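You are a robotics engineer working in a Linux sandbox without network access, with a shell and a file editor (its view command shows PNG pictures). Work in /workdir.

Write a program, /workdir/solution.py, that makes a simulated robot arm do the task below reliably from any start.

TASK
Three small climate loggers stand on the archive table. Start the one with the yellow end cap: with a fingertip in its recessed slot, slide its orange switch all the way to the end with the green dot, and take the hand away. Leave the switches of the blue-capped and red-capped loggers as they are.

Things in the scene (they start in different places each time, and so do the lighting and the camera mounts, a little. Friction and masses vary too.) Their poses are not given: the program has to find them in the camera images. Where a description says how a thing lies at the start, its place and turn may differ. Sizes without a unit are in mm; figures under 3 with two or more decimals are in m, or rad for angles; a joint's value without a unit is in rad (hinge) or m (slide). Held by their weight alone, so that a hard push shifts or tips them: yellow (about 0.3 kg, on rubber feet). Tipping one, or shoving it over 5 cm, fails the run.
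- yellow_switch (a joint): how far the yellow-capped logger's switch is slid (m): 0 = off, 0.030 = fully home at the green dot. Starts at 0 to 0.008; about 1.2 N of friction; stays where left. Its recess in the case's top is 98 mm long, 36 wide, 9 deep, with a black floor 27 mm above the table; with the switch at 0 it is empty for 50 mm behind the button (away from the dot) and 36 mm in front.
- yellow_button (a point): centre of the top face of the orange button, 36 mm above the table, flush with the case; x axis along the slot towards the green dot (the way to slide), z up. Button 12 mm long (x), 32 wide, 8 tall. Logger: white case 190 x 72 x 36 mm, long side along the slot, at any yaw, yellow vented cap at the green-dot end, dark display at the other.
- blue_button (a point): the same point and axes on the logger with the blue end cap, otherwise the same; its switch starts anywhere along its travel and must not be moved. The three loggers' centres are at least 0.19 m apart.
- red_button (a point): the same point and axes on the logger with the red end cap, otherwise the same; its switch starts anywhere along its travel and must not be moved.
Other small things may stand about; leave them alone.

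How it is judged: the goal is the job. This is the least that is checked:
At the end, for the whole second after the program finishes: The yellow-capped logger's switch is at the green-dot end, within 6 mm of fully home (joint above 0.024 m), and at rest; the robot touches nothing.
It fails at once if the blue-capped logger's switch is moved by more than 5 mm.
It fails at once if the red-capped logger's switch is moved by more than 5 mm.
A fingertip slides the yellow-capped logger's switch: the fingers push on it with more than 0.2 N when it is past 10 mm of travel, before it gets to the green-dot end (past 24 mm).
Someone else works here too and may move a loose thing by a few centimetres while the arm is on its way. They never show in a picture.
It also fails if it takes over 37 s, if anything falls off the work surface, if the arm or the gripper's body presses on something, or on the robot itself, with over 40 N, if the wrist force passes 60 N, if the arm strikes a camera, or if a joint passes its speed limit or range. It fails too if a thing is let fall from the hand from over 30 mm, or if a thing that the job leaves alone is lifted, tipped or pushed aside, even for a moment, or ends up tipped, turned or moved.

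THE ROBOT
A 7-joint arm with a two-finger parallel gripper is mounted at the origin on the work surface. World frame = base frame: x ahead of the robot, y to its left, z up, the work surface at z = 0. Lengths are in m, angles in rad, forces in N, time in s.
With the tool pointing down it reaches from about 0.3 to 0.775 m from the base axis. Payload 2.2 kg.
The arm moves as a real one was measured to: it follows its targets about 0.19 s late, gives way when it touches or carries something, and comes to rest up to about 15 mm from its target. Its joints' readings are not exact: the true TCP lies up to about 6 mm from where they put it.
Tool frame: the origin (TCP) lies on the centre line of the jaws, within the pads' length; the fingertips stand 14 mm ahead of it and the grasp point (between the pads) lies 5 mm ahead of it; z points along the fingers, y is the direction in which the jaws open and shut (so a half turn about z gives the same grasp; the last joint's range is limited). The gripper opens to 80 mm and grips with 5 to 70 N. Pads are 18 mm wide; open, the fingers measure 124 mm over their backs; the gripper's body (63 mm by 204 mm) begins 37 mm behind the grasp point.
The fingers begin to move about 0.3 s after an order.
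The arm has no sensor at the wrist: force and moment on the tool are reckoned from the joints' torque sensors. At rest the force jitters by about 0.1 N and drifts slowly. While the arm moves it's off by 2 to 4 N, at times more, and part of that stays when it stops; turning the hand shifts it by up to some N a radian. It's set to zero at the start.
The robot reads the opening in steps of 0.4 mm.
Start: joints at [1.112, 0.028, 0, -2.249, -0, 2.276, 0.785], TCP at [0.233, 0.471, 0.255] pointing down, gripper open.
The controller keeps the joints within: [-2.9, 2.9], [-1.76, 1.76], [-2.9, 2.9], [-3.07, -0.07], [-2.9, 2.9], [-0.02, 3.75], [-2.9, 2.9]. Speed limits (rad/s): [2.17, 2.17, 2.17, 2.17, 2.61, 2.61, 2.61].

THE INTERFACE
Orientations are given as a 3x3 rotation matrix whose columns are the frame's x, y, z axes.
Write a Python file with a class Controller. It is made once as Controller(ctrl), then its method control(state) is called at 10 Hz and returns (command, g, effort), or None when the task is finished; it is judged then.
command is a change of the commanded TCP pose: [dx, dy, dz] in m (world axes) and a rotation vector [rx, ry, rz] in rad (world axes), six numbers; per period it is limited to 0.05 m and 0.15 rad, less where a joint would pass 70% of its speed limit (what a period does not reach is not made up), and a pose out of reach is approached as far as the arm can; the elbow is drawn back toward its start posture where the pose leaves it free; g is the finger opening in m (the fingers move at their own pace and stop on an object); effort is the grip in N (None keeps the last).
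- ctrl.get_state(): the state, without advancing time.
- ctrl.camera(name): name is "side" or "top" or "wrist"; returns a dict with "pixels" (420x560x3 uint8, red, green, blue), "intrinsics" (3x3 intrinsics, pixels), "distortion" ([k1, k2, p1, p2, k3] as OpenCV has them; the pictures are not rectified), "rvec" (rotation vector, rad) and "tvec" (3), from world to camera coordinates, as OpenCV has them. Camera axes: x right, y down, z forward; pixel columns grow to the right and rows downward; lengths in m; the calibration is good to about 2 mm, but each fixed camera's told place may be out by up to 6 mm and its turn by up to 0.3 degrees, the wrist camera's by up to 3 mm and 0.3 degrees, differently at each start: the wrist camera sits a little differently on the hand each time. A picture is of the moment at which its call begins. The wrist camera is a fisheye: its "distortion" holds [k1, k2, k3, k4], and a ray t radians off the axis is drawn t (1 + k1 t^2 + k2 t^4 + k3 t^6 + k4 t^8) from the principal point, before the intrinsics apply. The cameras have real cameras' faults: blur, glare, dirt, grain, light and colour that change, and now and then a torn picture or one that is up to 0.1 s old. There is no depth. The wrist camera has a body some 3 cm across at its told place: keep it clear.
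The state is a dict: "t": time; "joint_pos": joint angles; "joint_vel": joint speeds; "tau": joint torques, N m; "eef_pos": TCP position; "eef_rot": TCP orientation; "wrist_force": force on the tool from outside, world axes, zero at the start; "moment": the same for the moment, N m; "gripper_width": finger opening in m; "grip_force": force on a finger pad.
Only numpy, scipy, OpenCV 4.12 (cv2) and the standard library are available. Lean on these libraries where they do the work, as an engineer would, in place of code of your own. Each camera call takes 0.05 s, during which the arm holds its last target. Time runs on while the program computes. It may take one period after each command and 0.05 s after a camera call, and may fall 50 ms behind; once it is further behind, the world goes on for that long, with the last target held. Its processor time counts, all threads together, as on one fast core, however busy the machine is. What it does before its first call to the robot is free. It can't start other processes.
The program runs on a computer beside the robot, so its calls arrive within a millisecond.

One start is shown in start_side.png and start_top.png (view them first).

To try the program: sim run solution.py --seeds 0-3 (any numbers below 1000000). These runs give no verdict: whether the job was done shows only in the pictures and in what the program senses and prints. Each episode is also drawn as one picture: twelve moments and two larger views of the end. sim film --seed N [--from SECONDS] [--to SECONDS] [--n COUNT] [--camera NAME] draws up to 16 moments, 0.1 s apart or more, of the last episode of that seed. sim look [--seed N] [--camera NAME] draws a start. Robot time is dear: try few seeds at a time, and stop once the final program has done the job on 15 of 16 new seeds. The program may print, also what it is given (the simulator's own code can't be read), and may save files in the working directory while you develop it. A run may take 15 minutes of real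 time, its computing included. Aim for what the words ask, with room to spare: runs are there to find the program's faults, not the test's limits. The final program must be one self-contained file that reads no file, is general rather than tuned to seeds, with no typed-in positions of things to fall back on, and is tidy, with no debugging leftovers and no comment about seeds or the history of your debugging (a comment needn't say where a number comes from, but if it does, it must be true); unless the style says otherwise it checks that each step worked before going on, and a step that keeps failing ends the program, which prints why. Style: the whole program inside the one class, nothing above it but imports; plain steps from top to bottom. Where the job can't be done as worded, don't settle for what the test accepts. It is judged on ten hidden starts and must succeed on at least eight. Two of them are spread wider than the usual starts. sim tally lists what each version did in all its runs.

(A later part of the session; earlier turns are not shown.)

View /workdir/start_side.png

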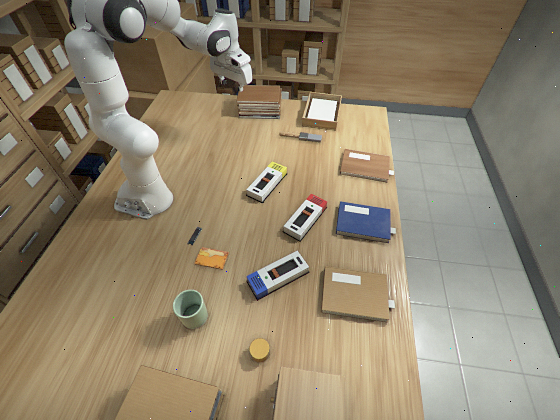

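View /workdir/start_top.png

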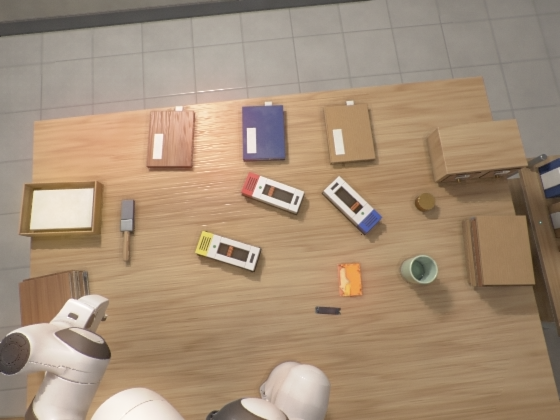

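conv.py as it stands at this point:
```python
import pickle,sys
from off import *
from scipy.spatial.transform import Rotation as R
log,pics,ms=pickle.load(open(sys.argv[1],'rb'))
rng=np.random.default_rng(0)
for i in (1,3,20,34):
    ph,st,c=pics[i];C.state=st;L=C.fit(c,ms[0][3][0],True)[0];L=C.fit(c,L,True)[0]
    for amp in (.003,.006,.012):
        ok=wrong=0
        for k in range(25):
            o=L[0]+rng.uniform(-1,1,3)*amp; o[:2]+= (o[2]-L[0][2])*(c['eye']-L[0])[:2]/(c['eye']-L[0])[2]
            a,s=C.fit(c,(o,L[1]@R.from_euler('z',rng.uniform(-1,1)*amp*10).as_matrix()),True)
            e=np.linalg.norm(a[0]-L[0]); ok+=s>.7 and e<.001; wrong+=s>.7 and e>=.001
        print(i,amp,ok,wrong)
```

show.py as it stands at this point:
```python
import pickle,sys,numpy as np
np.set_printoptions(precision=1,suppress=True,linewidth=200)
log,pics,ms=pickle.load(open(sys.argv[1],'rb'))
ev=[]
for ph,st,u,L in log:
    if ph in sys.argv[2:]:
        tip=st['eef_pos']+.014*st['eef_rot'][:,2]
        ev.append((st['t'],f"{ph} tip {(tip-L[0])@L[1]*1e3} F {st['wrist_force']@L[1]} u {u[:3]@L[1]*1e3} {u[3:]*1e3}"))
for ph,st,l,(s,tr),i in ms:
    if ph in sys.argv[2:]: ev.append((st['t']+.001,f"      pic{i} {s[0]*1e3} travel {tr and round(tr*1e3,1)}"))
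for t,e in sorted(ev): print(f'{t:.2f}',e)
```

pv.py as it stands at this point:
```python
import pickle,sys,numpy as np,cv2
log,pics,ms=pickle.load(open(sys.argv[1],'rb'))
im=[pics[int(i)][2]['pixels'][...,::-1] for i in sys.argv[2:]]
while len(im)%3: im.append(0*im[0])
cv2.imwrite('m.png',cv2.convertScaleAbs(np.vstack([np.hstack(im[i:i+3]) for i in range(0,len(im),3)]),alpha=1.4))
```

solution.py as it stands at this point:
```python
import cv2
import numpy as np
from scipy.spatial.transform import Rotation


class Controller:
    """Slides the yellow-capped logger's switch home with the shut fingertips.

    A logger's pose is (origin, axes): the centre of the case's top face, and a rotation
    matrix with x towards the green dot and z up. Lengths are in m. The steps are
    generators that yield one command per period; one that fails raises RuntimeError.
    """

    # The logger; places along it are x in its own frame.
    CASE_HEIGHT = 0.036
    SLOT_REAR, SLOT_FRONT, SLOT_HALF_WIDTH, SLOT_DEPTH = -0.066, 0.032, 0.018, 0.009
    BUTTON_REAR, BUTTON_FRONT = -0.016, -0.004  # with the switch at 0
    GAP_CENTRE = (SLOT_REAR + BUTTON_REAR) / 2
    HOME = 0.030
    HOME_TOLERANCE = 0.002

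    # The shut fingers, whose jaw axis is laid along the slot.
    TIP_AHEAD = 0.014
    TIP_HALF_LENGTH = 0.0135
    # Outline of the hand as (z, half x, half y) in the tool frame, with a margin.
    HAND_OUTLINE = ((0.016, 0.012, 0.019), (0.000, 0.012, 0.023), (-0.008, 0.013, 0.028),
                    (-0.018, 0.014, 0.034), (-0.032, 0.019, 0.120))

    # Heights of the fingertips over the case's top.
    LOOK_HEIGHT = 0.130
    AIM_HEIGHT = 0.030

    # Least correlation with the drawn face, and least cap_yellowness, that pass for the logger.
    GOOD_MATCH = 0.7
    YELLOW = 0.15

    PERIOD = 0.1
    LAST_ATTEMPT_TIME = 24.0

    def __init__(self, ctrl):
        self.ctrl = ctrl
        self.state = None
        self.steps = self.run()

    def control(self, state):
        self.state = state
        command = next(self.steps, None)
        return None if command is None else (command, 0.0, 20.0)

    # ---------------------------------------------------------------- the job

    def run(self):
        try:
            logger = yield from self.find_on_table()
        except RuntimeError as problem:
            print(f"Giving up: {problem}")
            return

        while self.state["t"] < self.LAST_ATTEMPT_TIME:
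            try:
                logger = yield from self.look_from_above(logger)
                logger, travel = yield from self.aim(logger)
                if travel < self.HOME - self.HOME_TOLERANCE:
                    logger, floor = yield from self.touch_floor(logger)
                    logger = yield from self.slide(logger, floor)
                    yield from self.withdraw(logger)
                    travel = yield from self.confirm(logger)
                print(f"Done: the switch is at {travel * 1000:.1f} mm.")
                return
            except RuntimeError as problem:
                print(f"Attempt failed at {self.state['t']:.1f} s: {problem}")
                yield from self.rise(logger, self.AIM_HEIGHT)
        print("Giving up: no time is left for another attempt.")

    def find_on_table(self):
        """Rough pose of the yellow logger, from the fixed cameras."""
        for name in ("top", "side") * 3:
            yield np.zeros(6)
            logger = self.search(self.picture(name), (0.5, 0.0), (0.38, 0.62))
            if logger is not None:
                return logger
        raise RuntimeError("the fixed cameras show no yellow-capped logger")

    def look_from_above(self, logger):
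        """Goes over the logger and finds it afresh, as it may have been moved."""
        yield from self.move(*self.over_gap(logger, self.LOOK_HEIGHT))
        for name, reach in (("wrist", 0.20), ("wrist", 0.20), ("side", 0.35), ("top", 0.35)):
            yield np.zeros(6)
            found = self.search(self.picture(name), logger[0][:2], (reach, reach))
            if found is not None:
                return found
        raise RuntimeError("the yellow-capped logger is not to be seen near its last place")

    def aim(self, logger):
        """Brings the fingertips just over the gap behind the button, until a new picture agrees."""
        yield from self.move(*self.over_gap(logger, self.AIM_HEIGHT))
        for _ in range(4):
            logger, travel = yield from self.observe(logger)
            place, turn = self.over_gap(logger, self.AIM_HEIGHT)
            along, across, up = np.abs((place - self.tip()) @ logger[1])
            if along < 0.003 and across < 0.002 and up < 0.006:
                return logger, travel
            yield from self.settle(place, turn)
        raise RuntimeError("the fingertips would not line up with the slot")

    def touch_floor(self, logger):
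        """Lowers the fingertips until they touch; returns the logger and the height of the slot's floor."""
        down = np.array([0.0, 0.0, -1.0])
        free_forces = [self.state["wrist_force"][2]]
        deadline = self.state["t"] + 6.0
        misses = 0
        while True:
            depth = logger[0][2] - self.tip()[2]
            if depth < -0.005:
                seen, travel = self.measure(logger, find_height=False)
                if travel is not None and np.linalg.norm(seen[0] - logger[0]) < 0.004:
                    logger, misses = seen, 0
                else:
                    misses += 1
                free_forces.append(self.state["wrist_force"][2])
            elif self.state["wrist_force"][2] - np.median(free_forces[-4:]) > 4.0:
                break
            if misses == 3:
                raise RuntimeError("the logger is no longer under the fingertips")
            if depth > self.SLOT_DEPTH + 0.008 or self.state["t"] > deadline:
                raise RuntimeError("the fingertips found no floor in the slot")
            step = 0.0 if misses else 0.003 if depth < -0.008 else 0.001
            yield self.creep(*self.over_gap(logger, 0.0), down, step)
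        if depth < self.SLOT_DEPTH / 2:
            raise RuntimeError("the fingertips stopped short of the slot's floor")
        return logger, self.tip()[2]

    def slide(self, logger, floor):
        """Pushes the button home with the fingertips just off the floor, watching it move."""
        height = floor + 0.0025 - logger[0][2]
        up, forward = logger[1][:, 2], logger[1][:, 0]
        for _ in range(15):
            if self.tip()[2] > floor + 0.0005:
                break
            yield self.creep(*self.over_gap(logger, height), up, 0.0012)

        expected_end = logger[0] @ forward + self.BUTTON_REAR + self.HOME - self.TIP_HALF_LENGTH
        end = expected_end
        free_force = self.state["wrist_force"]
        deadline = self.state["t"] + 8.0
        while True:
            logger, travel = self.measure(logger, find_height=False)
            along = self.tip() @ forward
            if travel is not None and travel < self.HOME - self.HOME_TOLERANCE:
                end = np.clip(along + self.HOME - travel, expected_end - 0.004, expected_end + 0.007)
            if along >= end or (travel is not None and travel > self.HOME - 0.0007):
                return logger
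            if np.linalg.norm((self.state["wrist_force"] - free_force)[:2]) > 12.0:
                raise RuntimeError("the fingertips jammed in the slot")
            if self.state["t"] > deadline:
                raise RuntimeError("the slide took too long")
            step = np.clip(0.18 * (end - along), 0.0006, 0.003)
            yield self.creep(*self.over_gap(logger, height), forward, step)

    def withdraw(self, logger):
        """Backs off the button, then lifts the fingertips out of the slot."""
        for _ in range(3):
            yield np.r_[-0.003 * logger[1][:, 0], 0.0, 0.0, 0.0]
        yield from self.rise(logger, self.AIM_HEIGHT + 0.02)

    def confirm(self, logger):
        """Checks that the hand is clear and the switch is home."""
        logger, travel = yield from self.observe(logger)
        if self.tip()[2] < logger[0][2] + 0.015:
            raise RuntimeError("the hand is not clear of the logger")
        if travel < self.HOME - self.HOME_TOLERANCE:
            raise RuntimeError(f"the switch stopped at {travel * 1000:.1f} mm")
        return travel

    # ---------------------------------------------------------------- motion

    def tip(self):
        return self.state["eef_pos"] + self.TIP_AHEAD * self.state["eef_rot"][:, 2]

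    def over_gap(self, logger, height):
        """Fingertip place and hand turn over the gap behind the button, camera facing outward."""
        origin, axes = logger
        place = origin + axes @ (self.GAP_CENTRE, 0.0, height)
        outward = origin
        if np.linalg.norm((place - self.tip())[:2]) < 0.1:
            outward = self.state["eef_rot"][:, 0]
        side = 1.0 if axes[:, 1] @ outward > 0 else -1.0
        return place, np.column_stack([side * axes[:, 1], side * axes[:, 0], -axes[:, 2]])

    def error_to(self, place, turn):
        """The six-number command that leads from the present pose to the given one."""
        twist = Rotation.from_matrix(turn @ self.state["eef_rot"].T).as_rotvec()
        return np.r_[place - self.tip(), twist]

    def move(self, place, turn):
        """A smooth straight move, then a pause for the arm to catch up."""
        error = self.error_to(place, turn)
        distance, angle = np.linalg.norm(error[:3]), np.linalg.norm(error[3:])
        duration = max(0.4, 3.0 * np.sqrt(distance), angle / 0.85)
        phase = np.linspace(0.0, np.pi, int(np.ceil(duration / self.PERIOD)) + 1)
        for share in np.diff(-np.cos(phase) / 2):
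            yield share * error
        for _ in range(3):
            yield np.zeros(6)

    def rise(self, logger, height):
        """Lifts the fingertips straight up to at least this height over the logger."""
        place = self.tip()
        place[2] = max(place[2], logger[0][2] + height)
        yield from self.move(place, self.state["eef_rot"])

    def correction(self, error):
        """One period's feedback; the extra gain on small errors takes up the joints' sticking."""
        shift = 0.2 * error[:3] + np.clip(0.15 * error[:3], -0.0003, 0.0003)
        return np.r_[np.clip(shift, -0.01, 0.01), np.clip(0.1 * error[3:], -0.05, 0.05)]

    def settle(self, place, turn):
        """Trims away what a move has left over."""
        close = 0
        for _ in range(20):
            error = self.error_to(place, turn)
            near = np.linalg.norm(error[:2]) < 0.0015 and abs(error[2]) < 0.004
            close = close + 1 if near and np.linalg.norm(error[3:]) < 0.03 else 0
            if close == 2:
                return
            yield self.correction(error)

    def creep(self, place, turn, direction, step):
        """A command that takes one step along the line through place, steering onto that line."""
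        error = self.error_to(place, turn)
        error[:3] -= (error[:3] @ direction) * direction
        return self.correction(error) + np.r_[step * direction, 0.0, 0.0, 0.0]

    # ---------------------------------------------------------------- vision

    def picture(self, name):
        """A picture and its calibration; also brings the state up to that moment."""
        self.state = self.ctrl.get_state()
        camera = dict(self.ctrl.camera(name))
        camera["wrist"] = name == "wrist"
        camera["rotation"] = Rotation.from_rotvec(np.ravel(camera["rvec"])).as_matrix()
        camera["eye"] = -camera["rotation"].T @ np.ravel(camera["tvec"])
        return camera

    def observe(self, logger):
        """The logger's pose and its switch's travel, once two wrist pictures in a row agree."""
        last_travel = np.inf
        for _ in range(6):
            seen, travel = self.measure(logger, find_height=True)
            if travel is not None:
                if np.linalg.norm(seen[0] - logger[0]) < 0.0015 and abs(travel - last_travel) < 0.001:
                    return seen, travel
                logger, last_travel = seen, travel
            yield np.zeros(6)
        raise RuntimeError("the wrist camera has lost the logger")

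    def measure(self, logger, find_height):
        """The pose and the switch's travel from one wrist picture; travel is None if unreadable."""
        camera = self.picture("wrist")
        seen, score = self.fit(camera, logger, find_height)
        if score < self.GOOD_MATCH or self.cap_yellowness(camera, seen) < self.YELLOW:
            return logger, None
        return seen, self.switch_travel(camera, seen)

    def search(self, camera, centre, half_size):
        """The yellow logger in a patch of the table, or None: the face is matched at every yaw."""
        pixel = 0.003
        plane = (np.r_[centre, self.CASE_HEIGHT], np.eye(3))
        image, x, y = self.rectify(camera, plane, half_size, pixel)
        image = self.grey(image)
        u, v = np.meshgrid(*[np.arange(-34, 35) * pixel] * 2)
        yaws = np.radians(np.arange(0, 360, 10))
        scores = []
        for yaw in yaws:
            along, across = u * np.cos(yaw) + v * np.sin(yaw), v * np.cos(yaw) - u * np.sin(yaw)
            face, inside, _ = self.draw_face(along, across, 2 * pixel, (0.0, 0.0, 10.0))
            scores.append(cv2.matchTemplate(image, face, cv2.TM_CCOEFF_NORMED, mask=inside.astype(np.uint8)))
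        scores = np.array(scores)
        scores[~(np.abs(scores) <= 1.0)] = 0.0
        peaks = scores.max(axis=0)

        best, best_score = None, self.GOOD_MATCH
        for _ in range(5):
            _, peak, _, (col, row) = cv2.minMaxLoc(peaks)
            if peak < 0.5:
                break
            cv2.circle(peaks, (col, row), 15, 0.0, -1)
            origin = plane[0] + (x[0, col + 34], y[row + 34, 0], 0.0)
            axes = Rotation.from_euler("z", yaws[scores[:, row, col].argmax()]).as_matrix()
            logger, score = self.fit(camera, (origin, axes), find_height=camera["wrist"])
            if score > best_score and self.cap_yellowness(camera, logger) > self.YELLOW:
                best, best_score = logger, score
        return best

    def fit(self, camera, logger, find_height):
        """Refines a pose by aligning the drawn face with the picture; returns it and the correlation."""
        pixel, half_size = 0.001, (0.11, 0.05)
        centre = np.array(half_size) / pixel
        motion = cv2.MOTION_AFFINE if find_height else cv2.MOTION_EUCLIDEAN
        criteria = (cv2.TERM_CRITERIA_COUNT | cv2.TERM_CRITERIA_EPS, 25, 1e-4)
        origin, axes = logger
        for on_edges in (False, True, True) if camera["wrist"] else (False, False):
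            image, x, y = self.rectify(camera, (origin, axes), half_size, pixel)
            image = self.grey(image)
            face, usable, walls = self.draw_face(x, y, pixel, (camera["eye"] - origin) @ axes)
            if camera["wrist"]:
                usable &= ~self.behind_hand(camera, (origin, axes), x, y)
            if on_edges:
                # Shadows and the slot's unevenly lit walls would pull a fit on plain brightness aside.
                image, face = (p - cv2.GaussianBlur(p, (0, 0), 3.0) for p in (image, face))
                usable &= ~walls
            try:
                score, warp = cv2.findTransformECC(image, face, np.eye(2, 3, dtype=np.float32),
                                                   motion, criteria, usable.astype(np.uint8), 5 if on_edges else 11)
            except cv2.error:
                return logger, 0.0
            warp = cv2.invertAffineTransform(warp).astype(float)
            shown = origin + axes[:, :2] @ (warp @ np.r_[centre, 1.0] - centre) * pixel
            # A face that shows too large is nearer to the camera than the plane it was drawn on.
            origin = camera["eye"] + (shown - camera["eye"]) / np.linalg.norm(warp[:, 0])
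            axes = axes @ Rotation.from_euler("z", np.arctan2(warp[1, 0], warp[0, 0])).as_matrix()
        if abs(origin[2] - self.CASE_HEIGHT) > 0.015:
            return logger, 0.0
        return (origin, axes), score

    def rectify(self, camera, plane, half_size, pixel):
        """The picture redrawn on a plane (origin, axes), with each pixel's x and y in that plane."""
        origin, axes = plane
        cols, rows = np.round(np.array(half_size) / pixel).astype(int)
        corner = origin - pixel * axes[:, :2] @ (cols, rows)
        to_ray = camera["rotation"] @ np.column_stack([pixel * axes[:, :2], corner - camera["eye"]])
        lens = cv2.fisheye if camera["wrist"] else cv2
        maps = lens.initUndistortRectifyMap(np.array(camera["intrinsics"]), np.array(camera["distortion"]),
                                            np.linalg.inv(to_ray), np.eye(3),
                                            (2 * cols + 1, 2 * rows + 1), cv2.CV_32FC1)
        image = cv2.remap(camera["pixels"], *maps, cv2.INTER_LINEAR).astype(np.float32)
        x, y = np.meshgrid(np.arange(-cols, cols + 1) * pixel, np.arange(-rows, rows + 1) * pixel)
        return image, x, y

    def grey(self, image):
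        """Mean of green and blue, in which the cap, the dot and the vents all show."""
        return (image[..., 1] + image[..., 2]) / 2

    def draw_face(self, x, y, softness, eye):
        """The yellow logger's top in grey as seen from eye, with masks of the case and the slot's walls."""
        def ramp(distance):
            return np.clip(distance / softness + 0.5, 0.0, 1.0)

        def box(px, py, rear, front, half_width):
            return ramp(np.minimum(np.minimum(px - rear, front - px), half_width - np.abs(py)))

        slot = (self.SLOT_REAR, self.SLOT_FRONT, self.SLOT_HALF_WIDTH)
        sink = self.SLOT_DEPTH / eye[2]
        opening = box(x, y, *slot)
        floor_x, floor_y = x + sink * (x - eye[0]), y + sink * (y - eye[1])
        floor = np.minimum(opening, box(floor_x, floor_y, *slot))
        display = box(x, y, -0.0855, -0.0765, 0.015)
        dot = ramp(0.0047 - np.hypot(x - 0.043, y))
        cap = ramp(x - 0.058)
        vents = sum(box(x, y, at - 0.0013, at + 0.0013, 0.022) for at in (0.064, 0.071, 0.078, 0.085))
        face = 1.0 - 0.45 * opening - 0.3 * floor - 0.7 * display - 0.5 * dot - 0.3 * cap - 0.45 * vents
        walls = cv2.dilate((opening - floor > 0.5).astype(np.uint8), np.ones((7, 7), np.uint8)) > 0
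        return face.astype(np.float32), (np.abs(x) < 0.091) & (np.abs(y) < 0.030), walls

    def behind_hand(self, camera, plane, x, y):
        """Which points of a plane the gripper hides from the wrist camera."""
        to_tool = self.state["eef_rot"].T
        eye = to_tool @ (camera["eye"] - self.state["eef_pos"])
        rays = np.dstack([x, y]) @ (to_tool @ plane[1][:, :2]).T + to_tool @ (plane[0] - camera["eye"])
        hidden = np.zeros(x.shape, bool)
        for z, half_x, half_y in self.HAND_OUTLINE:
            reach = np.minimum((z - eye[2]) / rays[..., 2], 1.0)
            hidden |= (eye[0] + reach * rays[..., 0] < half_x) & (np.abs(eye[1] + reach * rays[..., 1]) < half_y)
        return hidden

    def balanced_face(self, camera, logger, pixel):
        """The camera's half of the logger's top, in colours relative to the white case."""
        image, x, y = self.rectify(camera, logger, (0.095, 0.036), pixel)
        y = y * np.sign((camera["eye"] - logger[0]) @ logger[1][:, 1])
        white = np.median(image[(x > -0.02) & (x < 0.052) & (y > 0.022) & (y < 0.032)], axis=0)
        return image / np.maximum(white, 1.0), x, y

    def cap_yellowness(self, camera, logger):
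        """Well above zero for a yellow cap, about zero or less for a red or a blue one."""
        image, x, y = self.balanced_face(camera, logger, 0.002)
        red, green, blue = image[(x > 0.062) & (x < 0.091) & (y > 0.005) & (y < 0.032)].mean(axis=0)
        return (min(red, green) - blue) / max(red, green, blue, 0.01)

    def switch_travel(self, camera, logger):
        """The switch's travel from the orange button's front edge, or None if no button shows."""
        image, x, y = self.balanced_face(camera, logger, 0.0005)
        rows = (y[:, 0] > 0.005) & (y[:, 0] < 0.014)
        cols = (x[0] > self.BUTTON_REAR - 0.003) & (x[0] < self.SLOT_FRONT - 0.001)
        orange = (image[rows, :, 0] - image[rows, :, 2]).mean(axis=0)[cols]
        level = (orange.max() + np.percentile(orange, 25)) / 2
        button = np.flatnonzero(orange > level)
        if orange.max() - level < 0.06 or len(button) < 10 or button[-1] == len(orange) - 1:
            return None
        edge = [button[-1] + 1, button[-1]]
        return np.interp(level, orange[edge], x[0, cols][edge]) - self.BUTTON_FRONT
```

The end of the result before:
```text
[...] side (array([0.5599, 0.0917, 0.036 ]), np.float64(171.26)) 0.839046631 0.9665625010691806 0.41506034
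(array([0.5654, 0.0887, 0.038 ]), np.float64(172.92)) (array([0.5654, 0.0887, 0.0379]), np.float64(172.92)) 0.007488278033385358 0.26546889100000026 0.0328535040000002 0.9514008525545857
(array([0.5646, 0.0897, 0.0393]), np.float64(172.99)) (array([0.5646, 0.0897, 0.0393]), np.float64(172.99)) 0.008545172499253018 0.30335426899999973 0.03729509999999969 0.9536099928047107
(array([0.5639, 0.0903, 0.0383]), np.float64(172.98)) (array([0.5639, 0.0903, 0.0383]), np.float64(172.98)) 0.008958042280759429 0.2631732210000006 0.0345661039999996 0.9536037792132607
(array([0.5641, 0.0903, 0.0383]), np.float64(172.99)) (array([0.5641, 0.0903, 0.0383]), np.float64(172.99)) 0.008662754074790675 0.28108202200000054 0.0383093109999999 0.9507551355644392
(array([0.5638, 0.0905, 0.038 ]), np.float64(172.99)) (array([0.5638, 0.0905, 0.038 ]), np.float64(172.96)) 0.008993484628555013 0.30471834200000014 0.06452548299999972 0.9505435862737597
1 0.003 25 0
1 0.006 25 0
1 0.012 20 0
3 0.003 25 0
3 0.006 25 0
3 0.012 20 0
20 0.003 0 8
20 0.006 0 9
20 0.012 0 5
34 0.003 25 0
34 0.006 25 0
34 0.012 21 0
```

```bash
cd /workdir; python3 - <<'E'
s=open('solution.py').read()
def rep(a,b):
    global s
    assert s.count(a)==1,a
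    s=s.replace(a,b)
rep('''        for on_edges in (False, True, True) if camera["wrist"] else (False, False):
''','''        for on_edges in passes:
''')
rep('''    def fit(self, camera, logger, find_height):
        """Refines a pose by aligning the drawn face with the picture; returns it and the correlation."""
''','''    def fit(self, camera, logger, find_height, passes=(True, True)):
        """Refines a pose by aligning the drawn face with the picture; returns it and the correlation.

        Each pass works on edges (True), which is exact, or on brightness, which reaches further.
        """
''')
rep('''            logger, score = self.fit(camera, (origin, axes), find_height=camera["wrist"])
''','''            logger, score = self.fit(camera, (origin, axes), find_height=False, passes=(False, False))
            if camera["wrist"] and score > self.GOOD_MATCH:
                logger, score = self.fit(camera, logger, find_height=True, passes=(False, True, True))
''')
rep('''        seen, score = self.fit(camera, logger, find_height)
''','''        seen, score = self.fit(camera, logger, find_height)
        if score < self.GOOD_MATCH and find_height:
            seen, score = self.fit(camera, logger, find_height, passes=(False, True, True))
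''')
open('solution.py','w').write(s)
E
python3 conv.py d/r1799213683971148099.pk; cat solution.py wrap.txt > dev.py; sim run dev.py --seeds 2-5
```

```text
1 0.003 18 0
1 0.006 7 4
1 0.012 1 0
3 0.003 16 2
3 0.006 10 4
3 0.012 2 0
20 0.003 14 1
20 0.006 4 2
20 0.012 1 1
34 0.003 23 0
34 0.006 7 2
34 0.012 3 0
seed 2: stopped at 29.58 s: the program stopped with an error, or used up its computing time (29.58 s, 0.63 s of it while the program computed)
  peaks (forces smoothed over 0.04 s; joint_speed as a share of its limit): {'wrist_N': 4.88, 'joint_speed': 0.28}
  printed:
    Traceback (most recent call last):
      File "/workdir/dev.py", line 437, in control
        pickle.dump((s.log,s.pics,s.ms),open(fn,'wb'))
        ~~~~~~~~~~~^^^^^^^^^^^^^^^^^^^^^^^^^^^^^^^^^^^
    OSError: [Errno 27] File too large
    0.1 find_on_table [491.7883 259.4923  36.0001] yaw -116.3 tip [ -74.1 -326.1  204.3]
    2.8 look_from_above [488.3475 252.7558  37.5247] yaw -115.1 tip [-41.6  -0.4 127.5]
    6.0 aim [486.5384 254.4258  36.6434] yaw -115.0 travel 3.9 tip [-40.9   0.6  27.9]
    9.1 touch_floor [486.196  255.0242  36.6434] yaw -114.9 tip [-41.1   0.   -9. ]
    14.0 slide [475.6705 237.0994  36.6435] yaw -115.5 tip [-12.7  -0.1  -6.2]
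    15.5 withdraw  tip [-20.9   3.6  49.9]
    Attempt failed at 15.6 s: the switch stopped at 19.5 mm
    17.7 look_from_above [478.6435 235.169   37.2378] yaw -115.6 tip [-36.9  -4.2 130.3]
    20.2 aim [476.9584 236.4572  36.4944] yaw -115.5 travel 19.6 tip [-42.2   0.3  28.9]
    22.9 touch_floor [476.6877 236.9765  36.4945] yaw -115.5 tip [-40.1  -0.5  -8.8]
    27.9 slide [471.1609 228.985   36.4946] yaw -115.7 tip [-3.1  0.5 -5.8]
    29.4 withdraw  tip [-8.8  4.2 48.9]
    29.5 confirm  tip [-7.8  3.5 48.1]
    Done: the switch is at 28.6 mm.
    /workdir/d/r1799213907842252545.pk
seed 3: ran (29.5 s, 0.7 s of it while the program computed)
  peaks (forces smoothed over 0.04 s; joint_speed as a share of its limit): {'wrist_N': 7.62, 'joint_speed': 0.29}
  printed:
    0.1 find_on_table [542.2392 -56.4528  36.    ] yaw 58.1 tip [283.5 541.6 204.2]
    3.5 look_from_above [542.1302 -58.9226  37.7447] yaw 59.5 tip [-41.8   5.7 126.7]
    5.0 aim [541.4438 -57.3565  37.611 ] yaw 59.6 travel 4.1 tip [-41.2   0.3  31.1]
    8.3 touch_floor [541.1616 -56.7447  37.611 ] yaw 59.5 tip [-40.9   0.  -10. ]
    13.2 slide [548.9306 -41.1438  37.6111] yaw 59.1 tip [-9.5 -0.1 -8. ]
    14.6 withdraw  tip [-6.1 -5.4 44. ]
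    Attempt failed at 14.8 s: the switch stopped at 20.3 mm
    16.9 look_from_above [549.4407 -43.4149  37.6819] yaw 59.0 tip [-37.3   1.3 130.7]
    19.6 aim [548.5373 -41.5311  37.603 ] yaw 59.1 travel 20.0 tip [-39.7  -1.1  28. ]
    22.5 touch_floor [548.1683 -40.9678  37.603 ] yaw 59.1 tip [-41.   -0.  -10.1]
    26.6 slide [549.2855 -41.1566  37.6031] yaw 59.1 tip [ 0.3  0.1 -8. ]
    28.0 withdraw  tip [ 1.8 -7.6 44.2]
    28.1 confirm  tip [ 1.2 -6.5 43.4]
    Done: the switch is at 29.7 mm.
    /workdir/d/r1799213900504315312.pk
seed 4: ran (32.07 s, 0.78 s of it while the program computed)
  peaks (forces smoothed over 0.04 s; joint_speed as a share of its limit): {'wrist_N': 7.97, 'joint_speed': 0.24}
  printed:
    0.1 find_on_table [565.0342 196.5635  36.0001] yaw -123.2 tip [ -47.1 -428.3  204.2]
    3.0 look_from_above [575.2806 191.843   35.1702] yaw -121.2 tip [-35.8  -9.9 128.3]
    5.4 aim [573.9225 192.8379  34.2109] yaw -120.9 travel 5.1 tip [-41.1   0.6  30.4]
    8.9 touch_floor [573.5547 193.506   34.2109] yaw -120.9 tip [-40.4  -0.4  -6.5]
    14.0 slide [553.456  166.3891  34.211 ] yaw -121.4 tip [-26.    0.1  -3.6]
    15.4 withdraw  tip [-35.2   3.2  52.2]
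    Attempt failed at 15.5 s: the switch stopped at 5.4 mm
    17.6 look_from_above [555.5185 164.0644  34.6045] yaw -121.8 tip [-37.9  -4.4 130.6]
    20.3 aim [554.1073 165.1014  33.934 ] yaw -121.5 travel 5.2 tip [-42.5   0.6  28.3]
    23.2 touch_floor [553.6948 165.6735  33.934 ] yaw -121.5 tip [-40.6   0.   -6.3]
    28.5 slide [533.8351 138.5546  33.9341] yaw -121.3 tip [-26.    0.3  -3.8]
    29.9 withdraw  tip [-32.3   6.1  52.8]
    Attempt failed at 30.0 s: the switch stopped at 5.6 mm
    Giving up: no time is left for another attempt.
    /workdir/d/r1799213908405307192.pk
seed 5: ran (17.57 s, 0.57 s of it while the program computed)
  peaks (forces smoothed over 0.04 s; joint_speed as a share of its limit): {'wrist_N': 9.77, 'joint_speed': 0.38}
  printed:
    0.1 find_on_table [ 411.6132 -275.4408   36.    ] yaw -47.3 tip [-670.1  373.6  204.3]
    3.6 look_from_above [ 419.154  -282.2444   37.6751] yaw -46.0 tip [-56.4  -0.1 128.1]
    5.2 aim [ 418.8203 -280.5132   36.6279] yaw -46.0 travel 5.8 tip [-39.   -0.8  30.7]
    8.4 touch_floor [ 418.8223 -279.7036   36.6279] yaw -46.0 tip [-40.8   0.   -9.1]
    14.6 slide [ 427.2198 -288.1949   36.628 ] yaw -46.7 tip [-4.   0.1 -6.4]
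    16.1 withdraw  tip [-0.6  3.2 45.8]
    16.2 confirm  tip [-1.9  2.8 44.9]
    Done: the switch is at 28.1 mm.
    /workdir/d/r1799213883052637016.pk
seed 2 drawn, picture: /workdir/pics/film_8_2.png
seed 3 drawn, picture: /workdir/pics/film_8_3.png
seed 4 drawn, picture: /workdir/pics/film_8_4.png
seed 5 drawn, picture: /workdir/pics/film_8_5.png
4 run
```

```bash
cd /workdir; python3 show.py d/r1799213908405307192.pk slide | head -90; python3 show.py d/r1799213900504315312.pk slide | head -90;  python3 pv.py d/r1799213908405307192.pk 4 14 20 26 32 38
```

View /workdir/m.png

View /workdir/pics/film_8_4.png

```text
8.88 slide tip [-40.4  -0.4  -6.5] F [-4.3 -0.8  5.6] u [-0.2  0.1  1.2] [ 0.1 -0.2 -0. ]
8.97 slide tip [-40.4  -0.4  -6.5] F [-4.  -1.1  6.1] u [-0.2  0.1  1.2] [ 0.1 -0.2 -0. ]
9.07 slide tip [-40.4  -0.4  -6.5] F [-3.6 -1.3  6.1] u [-0.2  0.1  1.2] [ 0.1 -0.2 -0. ]
9.18 slide tip [-40.5  -0.4  -6.4] F [-3.4 -1.6  6.3] u [-0.2  0.1  1.2] [ 0.1 -0.2 -0. ]
9.28 slide tip [-40.5  -0.3  -6.4] F [-4.3 -0.8  4. ] u [-0.2  0.1  1.2] [ 0.1 -0.1 -0. ]
9.38 slide tip [-40.6  -0.2  -6.4] F [-4.4 -0.7  3.4] u [-0.2  0.1  1.2] [ 0.1 -0.1 -0. ]
9.47 slide tip [-40.7  -0.2  -6.4] F [-4.6 -0.4  2.9] u [-0.1  0.1  1.2] [ 0.1 -0.1 -0. ]
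9.57 slide tip [-40.9   0.   -6.3] F [-4.6 -0.1  2.1] u [-0.  -0.   1.2] [ 0.1 -0.1  0. ]
9.68 slide tip [-41.3   0.2  -6.3] F [-5.8  0.8  1. ] u [ 0.1 -0.1  1.2] [ 0. -0.  0.]
9.78 slide tip [-42.    0.7  -6.3] F [-6.1  1.1 -0.3] u [ 0.3 -0.2  1.2] [0.  0.1 0. ]
9.88 slide tip [-42.7   1.   -6.2] F [-6.1  1.4 -0.4] u [ 0.6 -0.4  1.2] [-0.1  0.2  0. ]
9.97 slide tip [-43.1   1.2  -5.9] F [-6.4  1.5 -0.5] u [ 3.  -0.4  0.7] [-0.1  0.3  0.2]
9.98       pic16 [574.  193.8  34.2] travel 4.5
10.12 slide tip [-43.3   1.4  -5.7] F [-6.2  1.  -0.6] u [ 3.  -0.4  0.6] [-0.1  0.3  0.2]
10.13       pic17 [574.  193.8  34.2] travel 4.5
10.28 slide tip [-42.7   2.1  -5.8] F [-6.2  0.5 -0.5] u [ 3.  -0.7  0.6] [-0.1  0.3  0.2]
10.28       pic18 [574.  193.8  34.2] travel 4.2
10.43 slide tip [-41.7   3.4  -5.7] F [-5.6  0.2 -0.2] u [ 2.9 -1.   0.6] [-0.1  0.3  0.2]
10.43       pic19 [574.  193.8  34.2] travel 4.6
10.57 slide tip [-40.3   4.3  -6.1] F [-6.2 -0.1  0.3] u [ 2.9 -1.3  0.7] [-0.   0.2  0.5]
10.58       pic20 [573.9 193.8  34.2] travel 4.8
10.72 slide tip [-39.9   4.4  -6.4] F [-6.7 -0.7  1.8] u [ 2.9 -1.3  0.8] [-0.1  0.4  0.6]
10.73       pic21 [573.9 193.7  34.2] travel 4.6
10.88 slide tip [-39.2   4.2  -6.3] F [-7.3 -0.3  1.4] u [ 2.9 -1.2  0.8] [-0.2  0.6  0.6]
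10.88       pic22 [573.9 193.8  34.2] travel 5.0
11.03 slide tip [-36.5   3.5  -6.3] F [-7.1 -0.2  1.2] u [ 2.9 -1.1  0.8] [-0.2  0.6  0.6]
11.03       pic23 [573.7 193.8  34.2] travel 4.9
11.18 slide tip [-33.    2.3  -6.3] F [-7.1 -0.4  1. ] u [ 3.  -0.8  0.8] [-0.   0.4  0.7]
11.18       pic24 [573.7 193.9  34.2] travel 4.8
11.32 slide tip [-29.3   1.   -6.3] F [-6.4 -1.1  0.6] u [ 3.  -0.4  0.8] [0.1 0.2 0.9]
11.33       pic25 [573.5 194.   34.2] travel 5.1
11.47 slide tip [-25.9  -0.3  -6.3] F [-7.6 -0.9  0.4] u [ 3.  -0.2  0.8] [0.1 0.  0.9]
11.48       pic26 [572.7 193.6  34.2] travel 5.2
11.62 slide tip [-23.7  -1.1  -6. ] F [-7.6 -0.8 -0.4] u [ 3.  -0.1  0.7] [0.1 0.1 0.9]
11.63       pic27 [570.9 192.1  34.2] travel 5.4
11.78 slide tip [-21.   -1.7  -5.7] F [-8.1 -0.3 -0.7] u [ 3.  -0.1  0.6] [0.1 0.1 0.9]
11.78       pic28 [569.1 190.2  34.2] travel 5.5
11.93 slide tip [-18.1  -2.   -4.9] F [-7.6  0.  -0.3] u [ 3.  -0.1  0.3] [0.1 0.1 0.9]
11.93       pic29 [567.3 187.9  34.2] travel 5.4
12.07 slide tip [-15.2  -2.3  -4.2] F [-7.9  0.1 -0.7] u [ 3.  -0.   0.1] [0.1 0.  0.8]
12.08       pic30 [565.6 185.4  34.2] travel 5.4
12.22 slide tip [-12.   -2.4  -3.8] F [-8.5 -0.1 -1.2] u [ 3.  -0.  -0.1] [ 0.1 -0.   0.6]
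12.23       pic31 [563.9 182.9  34.2] travel 5.5
12.38 slide tip [-8.9 -2.5 -3.6] F [-8.6 -0.2 -0.1] u [ 3.  -0.  -0.1] [ 0.1 -0.   0.4]
12.38       pic32 [562.2 180.3  34.2] travel 5.4
12.53 slide tip [-5.9 -2.6 -3.6] F [-8.6 -0.  -0.8] u [ 2.4 -0.  -0.1] [ 0.  -0.   0.3]
12.53       pic33 [560.6 177.7  34.2] travel 5.4
12.68 slide tip [-3.  -2.6 -3.6] F [-8.5 -0.6 -0.3] u [ 1.9 -0.  -0.1] [ 0.  -0.   0.2]
12.68       pic34 [559.1 175.3  34.2] travel 5.4
12.82 slide tip [-0.4 -2.7 -3.6] F [-7.7 -0.1 -0.2] u [ 1.4  0.  -0.1] [ 0.  -0.   0.2]
12.83       pic35 [557.7 173.   34.2] travel 5.4
12.97 slide tip [ 1.8 -2.7 -3.6] F [-7.4 -0.5 -0.1] u [ 1.   0.  -0.1] [-0.  -0.   0.2]
12.98       pic36 [556.6 171.2  34.2] travel 5.4
13.12 slide tip [ 3.4 -2.8 -3.6] F [-7.6 -0.7 -0.1] u [ 0.7  0.  -0.1] [-0.  -0.   0.2]
13.13       pic37 [555.7 169.8  34.2] travel 5.5
13.28 slide tip [ 4.6 -2.9 -3.6] F [-7.9 -0.7  0.5] u [ 0.6  0.  -0.1] [-0.  -0.   0.2]
13.28       pic38 [555.  168.8  34.2] travel 5.4
13.43 slide tip [ 5.4 -2.9 -3.6] F [-8.3 -0.8  0.6] u [ 0.6  0.  -0.1] [-0.  -0.   0.1]
13.43       pic39 [554.6 168.1  34.2] travel 5.4
13.57 slide tip [ 6.  -3.  -3.6] F [-8.1 -0.7  0.5] u [ 0.6  0.  -0.1] [-0.   0.   0.1]
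13.58       pic40 [554.2 167.7  34.2] travel 5.4
13.72 slide tip [ 6.5 -3.  -3.6] F [-8.5 -0.8  0.6] u [ 0.6  0.  -0.1] [-0.1  0.   0.1]
13.73       pic41 [554.  167.3  34.2] travel 5.4
13.88 slide tip [ 7.  -3.  -3.6] F [-8.5 -0.8  0.5] u [ 0.6  0.  -0.1] [-0.1  0.   0.1]
13.88       pic42 [553.7 166.8  34.2] travel 5.4
14.03       pic43 [553.5 166.4  34.2] travel 5.4
23.23 slide tip [-40.6   0.   -6.3] F [-4.8 -2.3  5.6] u [-0.1 -0.   1.2] [ 0.2 -0.   0.2]
23.32 slide tip [-40.6   0.1  -6.3] F [-4.6 -2.5  6.1] u [-0.1 -0.   1.2] [ 0.2 -0.   0.3]
23.43 slide tip [-40.6   0.1  -6.3] F [-4.5 -2.4  6.1] u [-0.1 -0.   1.2] [ 0.2 -0.   0.2]
23.52 slide tip [-40.6   0.1  -6.3] F [-4.5 -2.4  6.1] u [-0.1 -0.   1.2] [ 0.2 -0.   0.3]
23.62 slide tip [-40.6   0.1  -6.3] F [-4.4 -2.4  6.2] u [-0.1 -0.   1.2] [ 0.2 -0.   0.3]
23.73 slide tip [-40.6   0.1  -6.2] F [-4.4 -2.3  6.1] u [-0.1 -0.   1.2] [ 0.2 -0.   0.3]
23.82 slide tip [-40.7   0.1  -6.2] F [-4.4 -2.3  6.1] u [-0.1 -0.   1.2] [ 0.2 -0.   0.2]
23.93 slide tip [-40.6   0.1  -6.3] F [-4.4 -2.3  6.1] u [-0.1 -0.   1.2] [ 0.2 -0.   0.2]
24.02 slide tip [-40.7   0.1  -6.2] F [-4.4 -2.1  5.7] u [-0.1 -0.   1.2] [ 0.2 -0.   0.2]
24.12 slide tip [-40.7   0.1  -6.2] F [-4.5 -2.1  5. ] u [-0.1 -0.   1.2] [ 0.2 -0.   0.2]
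24.23 slide tip [-40.7   0.1  -6.2] F [-4.5 -1.9  4.3] u [-0.1 -0.   1.2] [ 0.2 -0.   0.2]
24.32 slide tip [-40.7   0.1  -6.2] F [-4.7 -1.7  3.6] u [-0.1 -0.   1.2] [ 0.2 -0.   0.2]
24.43 slide tip [-40.7   0.1  -6.1] F [-5.3 -1.2  2.5] u [-0.1 -0.   1.2] [ 0.2 -0.   0.2]
24.52 slide tip [-41.3  -0.1  -5.9] F [-6.2 -1.3  1. ] u [0.1 0.  1.2] [0.1 0.  0.2]
24.62 slide tip [-42.2  -0.6  -5.6] F [-6.7 -1.   0.9] u [3.  0.1 0.6] [0.  0.1 0.5]
24.63       pic61 [553.6 165.7  33.9] travel 4.3
24.77 slide tip [-43.2  -0.6  -5.1] F [-6.7 -0.9  1. ] u [3.  0.1 0.4] [-0.1  0.2  0.5]
24.78       pic62 [553.7 165.8  33.9] travel 4.7
24.93 slide tip [-43.3  -0.4  -4.5] F [-6.4 -1.1  0.5] u [3.  0.1 0.3] [-0.1  0.3  0.4]
24.93       pic63 [553.7 165.8  33.9] travel 4.8
25.07 slide tip [-43.5  -0.3  -4. ] F [-6.2 -1.   0.6] u [3.  0.  0.1] [-0.1  0.4  0.4]
25.08       pic64 [553.7 165.8  33.9] travel 4.6
25.23 slide tip [-43.   -0.4  -3.8] F [-6.4 -1.1  0.3] u [3.  0.1 0. ] [-0.1  0.3  0.3]
25.23       pic65 [553.7 165.8  33.9] travel 4.5
8.33 slide tip [-40.9   0.  -10. ] F [-3.4  1.   4.1] u [-0.  -0.   1.2] [-0.  -0.1 -0.6]
8.43 slide tip [-40.8   0.1 -10. ] F [-3.5  1.3  4.9] u [-0.1 -0.   1.2] [-0.  -0.1 -0.5]
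8.53 slide tip [-40.8   0.  -10. ] F [-3.6  1.9  5.2] u [-0.1 -0.   1.2] [-0.  -0.1 -0.5]
8.63 slide tip [-40.8  -0.  -10. ] F [-3.6  2.4  5.4] u [-0.1  0.   1.2] [-0.  -0.1 -0.4]
8.73 slide tip [-40.9  -0.  -10. ] F [-3.5  2.2  4.7] u [-0.   0.   1.2] [ 0.  -0.1 -0.3]
8.83 slide tip [-40.9   0.  -10. ] F [-3.4  2.   4.1] u [-0.  -0.   1.2] [ 0.  -0.1 -0.3]
8.93 slide tip [-40.8  -0.  -10. ] F [-3.2  1.9  3.1] u [-0.1  0.   1.2] [ 0.  -0.1 -0.3]
9.03 slide tip [-40.8  -0.1 -10. ] F [-3.   1.7  2.3] u [-0.1  0.   1.2] [ 0.1 -0.1 -0.2]
9.13 slide tip [-40.8  -0.1 -10. ] F [-3.   1.4  1.5] u [-0.1  0.   1.2] [ 0.1 -0.1 -0.2]
9.23 slide tip [-40.8  -0.1  -9.9] F [-2.9  1.1  0.7] u [-0.1  0.   1.2] [ 0.1 -0.1 -0.2]
9.33 slide tip [-40.7  -0.8  -9.5] F [-2.4 -0.4 -1.6] u [-0.1  0.3  1.2] [ 0.1  0.  -0.2]
9.43 slide tip [-40.5  -2.1  -8.8] F [-2.4 -0.3 -1.8] u [3.  0.7 0.5] [0.2 0.2 0.3]
9.43       pic15 [541.  -56.5  37.6] travel 3.9
9.58 slide tip [-40.5  -3.3  -8.2] F [-2.4 -0.6 -1.7] u [3.1 1.  0.3] [0.2 0.4 0.3]
9.58       pic16 [541.1 -56.5  37.6] travel 4.0
9.73 slide tip [-39.   -3.2  -8. ] F [-2.6 -0.9 -1.4] u [3.1 1.  0.2] [0.2 0.5 0.2]
9.73       pic17 [541.1 -56.5  37.6] travel 3.9
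9.88 slide tip [-36.1  -2.4  -7.9] F [-2.6 -0.9 -1.3] u [3.  0.8 0.1] [0.  0.6 0.2]
9.88       pic18 [541.3 -56.5  37.6] travel 4.1
10.03 slide tip [-33.3  -1.6  -7.7] F [-2.1 -0.7 -1.2] u [3.  0.5 0.1] [-0.1  0.6  0.1]
10.03       pic19 [541.4 -56.5  37.6] travel 4.0
10.18 slide tip [-30.8  -1.1  -7.5] F [-2.4 -1.  -1. ] u [3.  0.3 0. ] [-0.2  0.7 -0. ]
10.18       pic20 [541.4 -56.4  37.6] travel 4.1
10.33 slide tip [-28.2  -0.7  -7.3] F [-3.  -0.9 -1.4] u [ 3.   0.2 -0.1] [-0.2  0.8  0. ]
10.33       pic21 [541.5 -56.4  37.6] travel 4.2
10.48 slide tip [-25.7  -0.5  -6.9] F [-3.3 -0.  -1.7] u [ 3.   0.1 -0.2] [-0.3  1.   0. ]
10.48       pic22 [541.6 -56.4  37.6] travel 4.1
10.63 slide tip [-23.4  -0.2  -6.5] F [-3.8 -0.4 -2.5] u [ 3.   0.1 -0.3] [-0.2  1.1 -0. ]
10.63       pic23 [541.9 -55.6  37.6] travel 4.3
10.78 slide tip [-22.1   0.2  -6.4] F [-3.9 -0.6 -2.8] u [ 3.   0.1 -0.4] [-0.1  1.1 -0.1]
10.78       pic24 [542.3 -54.2  37.6] travel 4.3
10.93 slide tip [-19.7   0.6  -6. ] F [-3.7 -0.4 -2. ] u [ 3.   0.1 -0.5] [-0.   1.2 -0.3]
10.93       pic25 [543.2 -52.   37.6] travel 4.3
11.08 slide tip [-16.5   0.9  -5.6] F [-3.4 -0.9 -2.6] u [ 3.   0.1 -0.7] [ 0.   1.3 -0.5]
11.08       pic26 [544.6 -49.2  37.6] travel 4.3
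11.23 slide tip [-13.5   1.2  -5. ] F [-4.  -1.  -2.5] u [ 3.   0.1 -0.8] [ 0.1  1.5 -0.6]
11.23       pic27 [545.9 -46.4  37.6] travel 4.3
11.38 slide tip [-10.6   1.6  -4.5] F [-3.7 -0.8 -3. ] u [ 3.   0.1 -0.9] [ 0.1  1.6 -0.6]
11.38       pic28 [547.2 -43.7  37.6] travel 4.3
11.53 slide tip [-7.8  1.8 -4.5] F [-4.  -0.1 -3.1] u [ 2.8  0.  -0.9] [ 0.1  1.6 -0.6]
11.53       pic29 [548.3 -41.3  37.6] travel 4.4
11.68 slide tip [-5.1  1.8 -4.5] F [-4.1 -0.  -2.6] u [ 2.3  0.  -0.9] [ 0.1  1.5 -0.5]
11.68       pic30 [548.6 -41.   37.6] travel 6.7
11.83 slide tip [-2.3  1.7 -4.5] F [-4.5  0.1 -2. ] u [ 1.8  0.  -0.9] [ 0.1  1.4 -0.5]
11.83       pic31 [548.6 -41.   37.6] travel 9.5
11.98 slide tip [ 0.5  1.6 -4.5] F [-3.6 -0.4 -1.7] u [ 1.3  0.  -0.9] [ 0.   1.3 -0.4]
11.98       pic32 [548.7 -41.1  37.6] travel 12.2
12.13 slide tip [ 2.6  1.5 -4.9] F [-3.5 -0.3 -1.7] u [ 0.9  0.1 -0.8] [ 0.   1.3 -0.4]
12.13       pic33 [548.8 -41.1  37.6] travel 14.3
12.28 slide tip [ 3.9  1.4 -5.7] F [-3.5 -0.7 -1.5] u [ 0.6  0.1 -0.6] [ 0.   1.2 -0.3]
12.28       pic34 [548.8 -41.1  37.6] travel 15.7
12.43 slide tip [ 4.9  1.3 -6.8] F [-3.9 -0.6 -1.1] u [ 0.6  0.1 -0.3] [ 0.   1.  -0.3]
12.43       pic35 [548.8 -41.1  37.6] travel 16.6
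12.58 slide tip [ 5.6  1.3 -7.5] F [-3.3 -0.5 -1.5] u [0.6 0.1 0. ] [ 0.   0.9 -0.2]
12.58       pic36 [548.9 -41.1  37.6] travel 17.3
12.73 slide tip [ 6.2  1.3 -7.9] F [-3.9 -0.5 -1.5] u [0.6 0.1 0.2] [ 0.   0.8 -0.2]
12.73       pic37 [548.9 -41.1  37.6] travel 17.9
12.88 slide tip [ 6.8  1.2 -8. ] F [-3.7 -0.1 -1.5] u [0.6 0.1 0.2] [ 0.   0.7 -0.2]
12.88       pic38 [548.9 -41.1  37.6] travel 18.6
13.03 slide tip [ 7.4  1.2 -8. ] F [-3.7 -0.3 -1.8] u [0.6 0.1 0.2] [ 0.   0.7 -0.1]
13.03       pic39 [548.9 -41.1  37.6] travel 19.1
13.18       pic40 [548.9 -41.1  37.6] travel 19.7
22.50 slide tip [-41.   -0.  -10.1] F [-3.6  2.5  8.6] u [0.  0.  1.2] [ 0.3 -0.1 -0.3]
22.60 slide tip [-41.   -0.1 -10.1] F [-3.4  1.7  4.2] u [-0.   0.   1.2] [ 0.3 -0.1 -0.3]
22.70 slide tip [-41.   -0.1 -10. ] F [-3.4  1.7  4.6] u [-0.   0.   1.2] [ 0.3 -0.1 -0.3]
22.80 slide tip [-40.9  -0.1 -10. ] F [-3.3  1.7  4.6] u [-0.   0.   1.2] [ 0.3 -0.1 -0.3]
22.90 slide tip [-41.   -0.1 -10.1] F [-3.4  1.9  4.5] u [-0.   0.   1.2] [ 0.3 -0.1 -0.3]
23.00 slide tip [-41.   -0.1 -10. ] F [-3.5  2.   4.4] u [-0.   0.   1.2] [ 0.2 -0.1 -0.3]
23.10 slide tip [-41.   -0.1 -10. ] F [-3.3  2.   3.9] u [-0.   0.   1.2] [ 0.2 -0.1 -0.3]
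23.20 slide tip [-41.   -0.2 -10. ] F [-3.1  1.6  3. ] u [-0.   0.1  1.2] [ 0.2 -0.1 -0.3]
23.30 slide tip [-40.9  -0.2 -10. ] F [-2.9  1.1  2.1] u [-0.   0.1  1.2] [ 0.2 -0.1 -0.3]
23.40 slide tip [-40.6  -1.   -9.4] F [-2.6 -1.3 -0.9] u [3.  0.4 0.6] [0.2 0.1 0.1]
23.40       pic58 [548.  -40.9  37.6] travel 20.0
23.55 slide tip [-39.9  -3.   -8.3] F [-2.2 -1.  -1.3] u [3.  1.  0.2] [0.3 0.5 0.2]
23.55       pic59 [548.  -40.9  37.6] travel 19.9
23.70 slide tip [-38.4  -3.5  -7.6] F [-2.  -0.7 -1.3] u [3.1 1.1 0. ] [ 0.2  0.7 -0.1]
23.70       pic60 [548.1 -41.   37.6] travel 19.9
23.85 slide tip [-35.9  -3.1  -7.3] F [-2.4 -0.3 -0.8] u [ 3.   1.  -0.1] [ 0.   0.8 -0.4]
23.85       pic61 [548.2 -41.   37.6] travel 19.8
24.00 slide tip [-33.5  -2.4  -7.1] F [-2.3 -0.5 -0.6] u [ 3.   0.8 -0.2] [-0.2  0.9 -0.9]
24.00       pic62 [548.3 -41.   37.6] travel 19.8
24.15 slide tip [-31.2  -1.8  -6.9] F [-2.3 -0.5 -1.3] u [ 3.   0.5 -0.2] [-0.3  1.  -1.2]
24.15       pic63 [548.4 -41.   37.6] travel 19.7
24.30 slide tip [-28.8  -1.1  -6.7] F [-2.1  0.2 -0.9] u [ 3.   0.3 -0.3] [-0.4  1.1 -1.3]
24.30       pic64 [548.4 -41.   37.6] travel 19.9
24.45 slide tip [-25.9  -0.6  -6.3] F [-2.2 -0.4 -1.2] u [ 3.   0.1 -0.5] [-0.4  1.2 -1.2]
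24.45       pic65 [548.5 -41.   37.6] travel 19.8
24.60 slide tip [-22.6   0.1  -5.9] F [-2.2 -0.8 -0.8] u [ 3.  -0.2 -0.6] [-0.4  1.3 -1.1]
24.60       pic66 [548.6 -41.   37.6] travel 19.9
24.75 slide tip [-19.4   0.6  -5.3] F [-2.5 -0.4 -1.3] u [ 2.9 -0.4 -0.8] [-0.4  1.5 -0.9]
```

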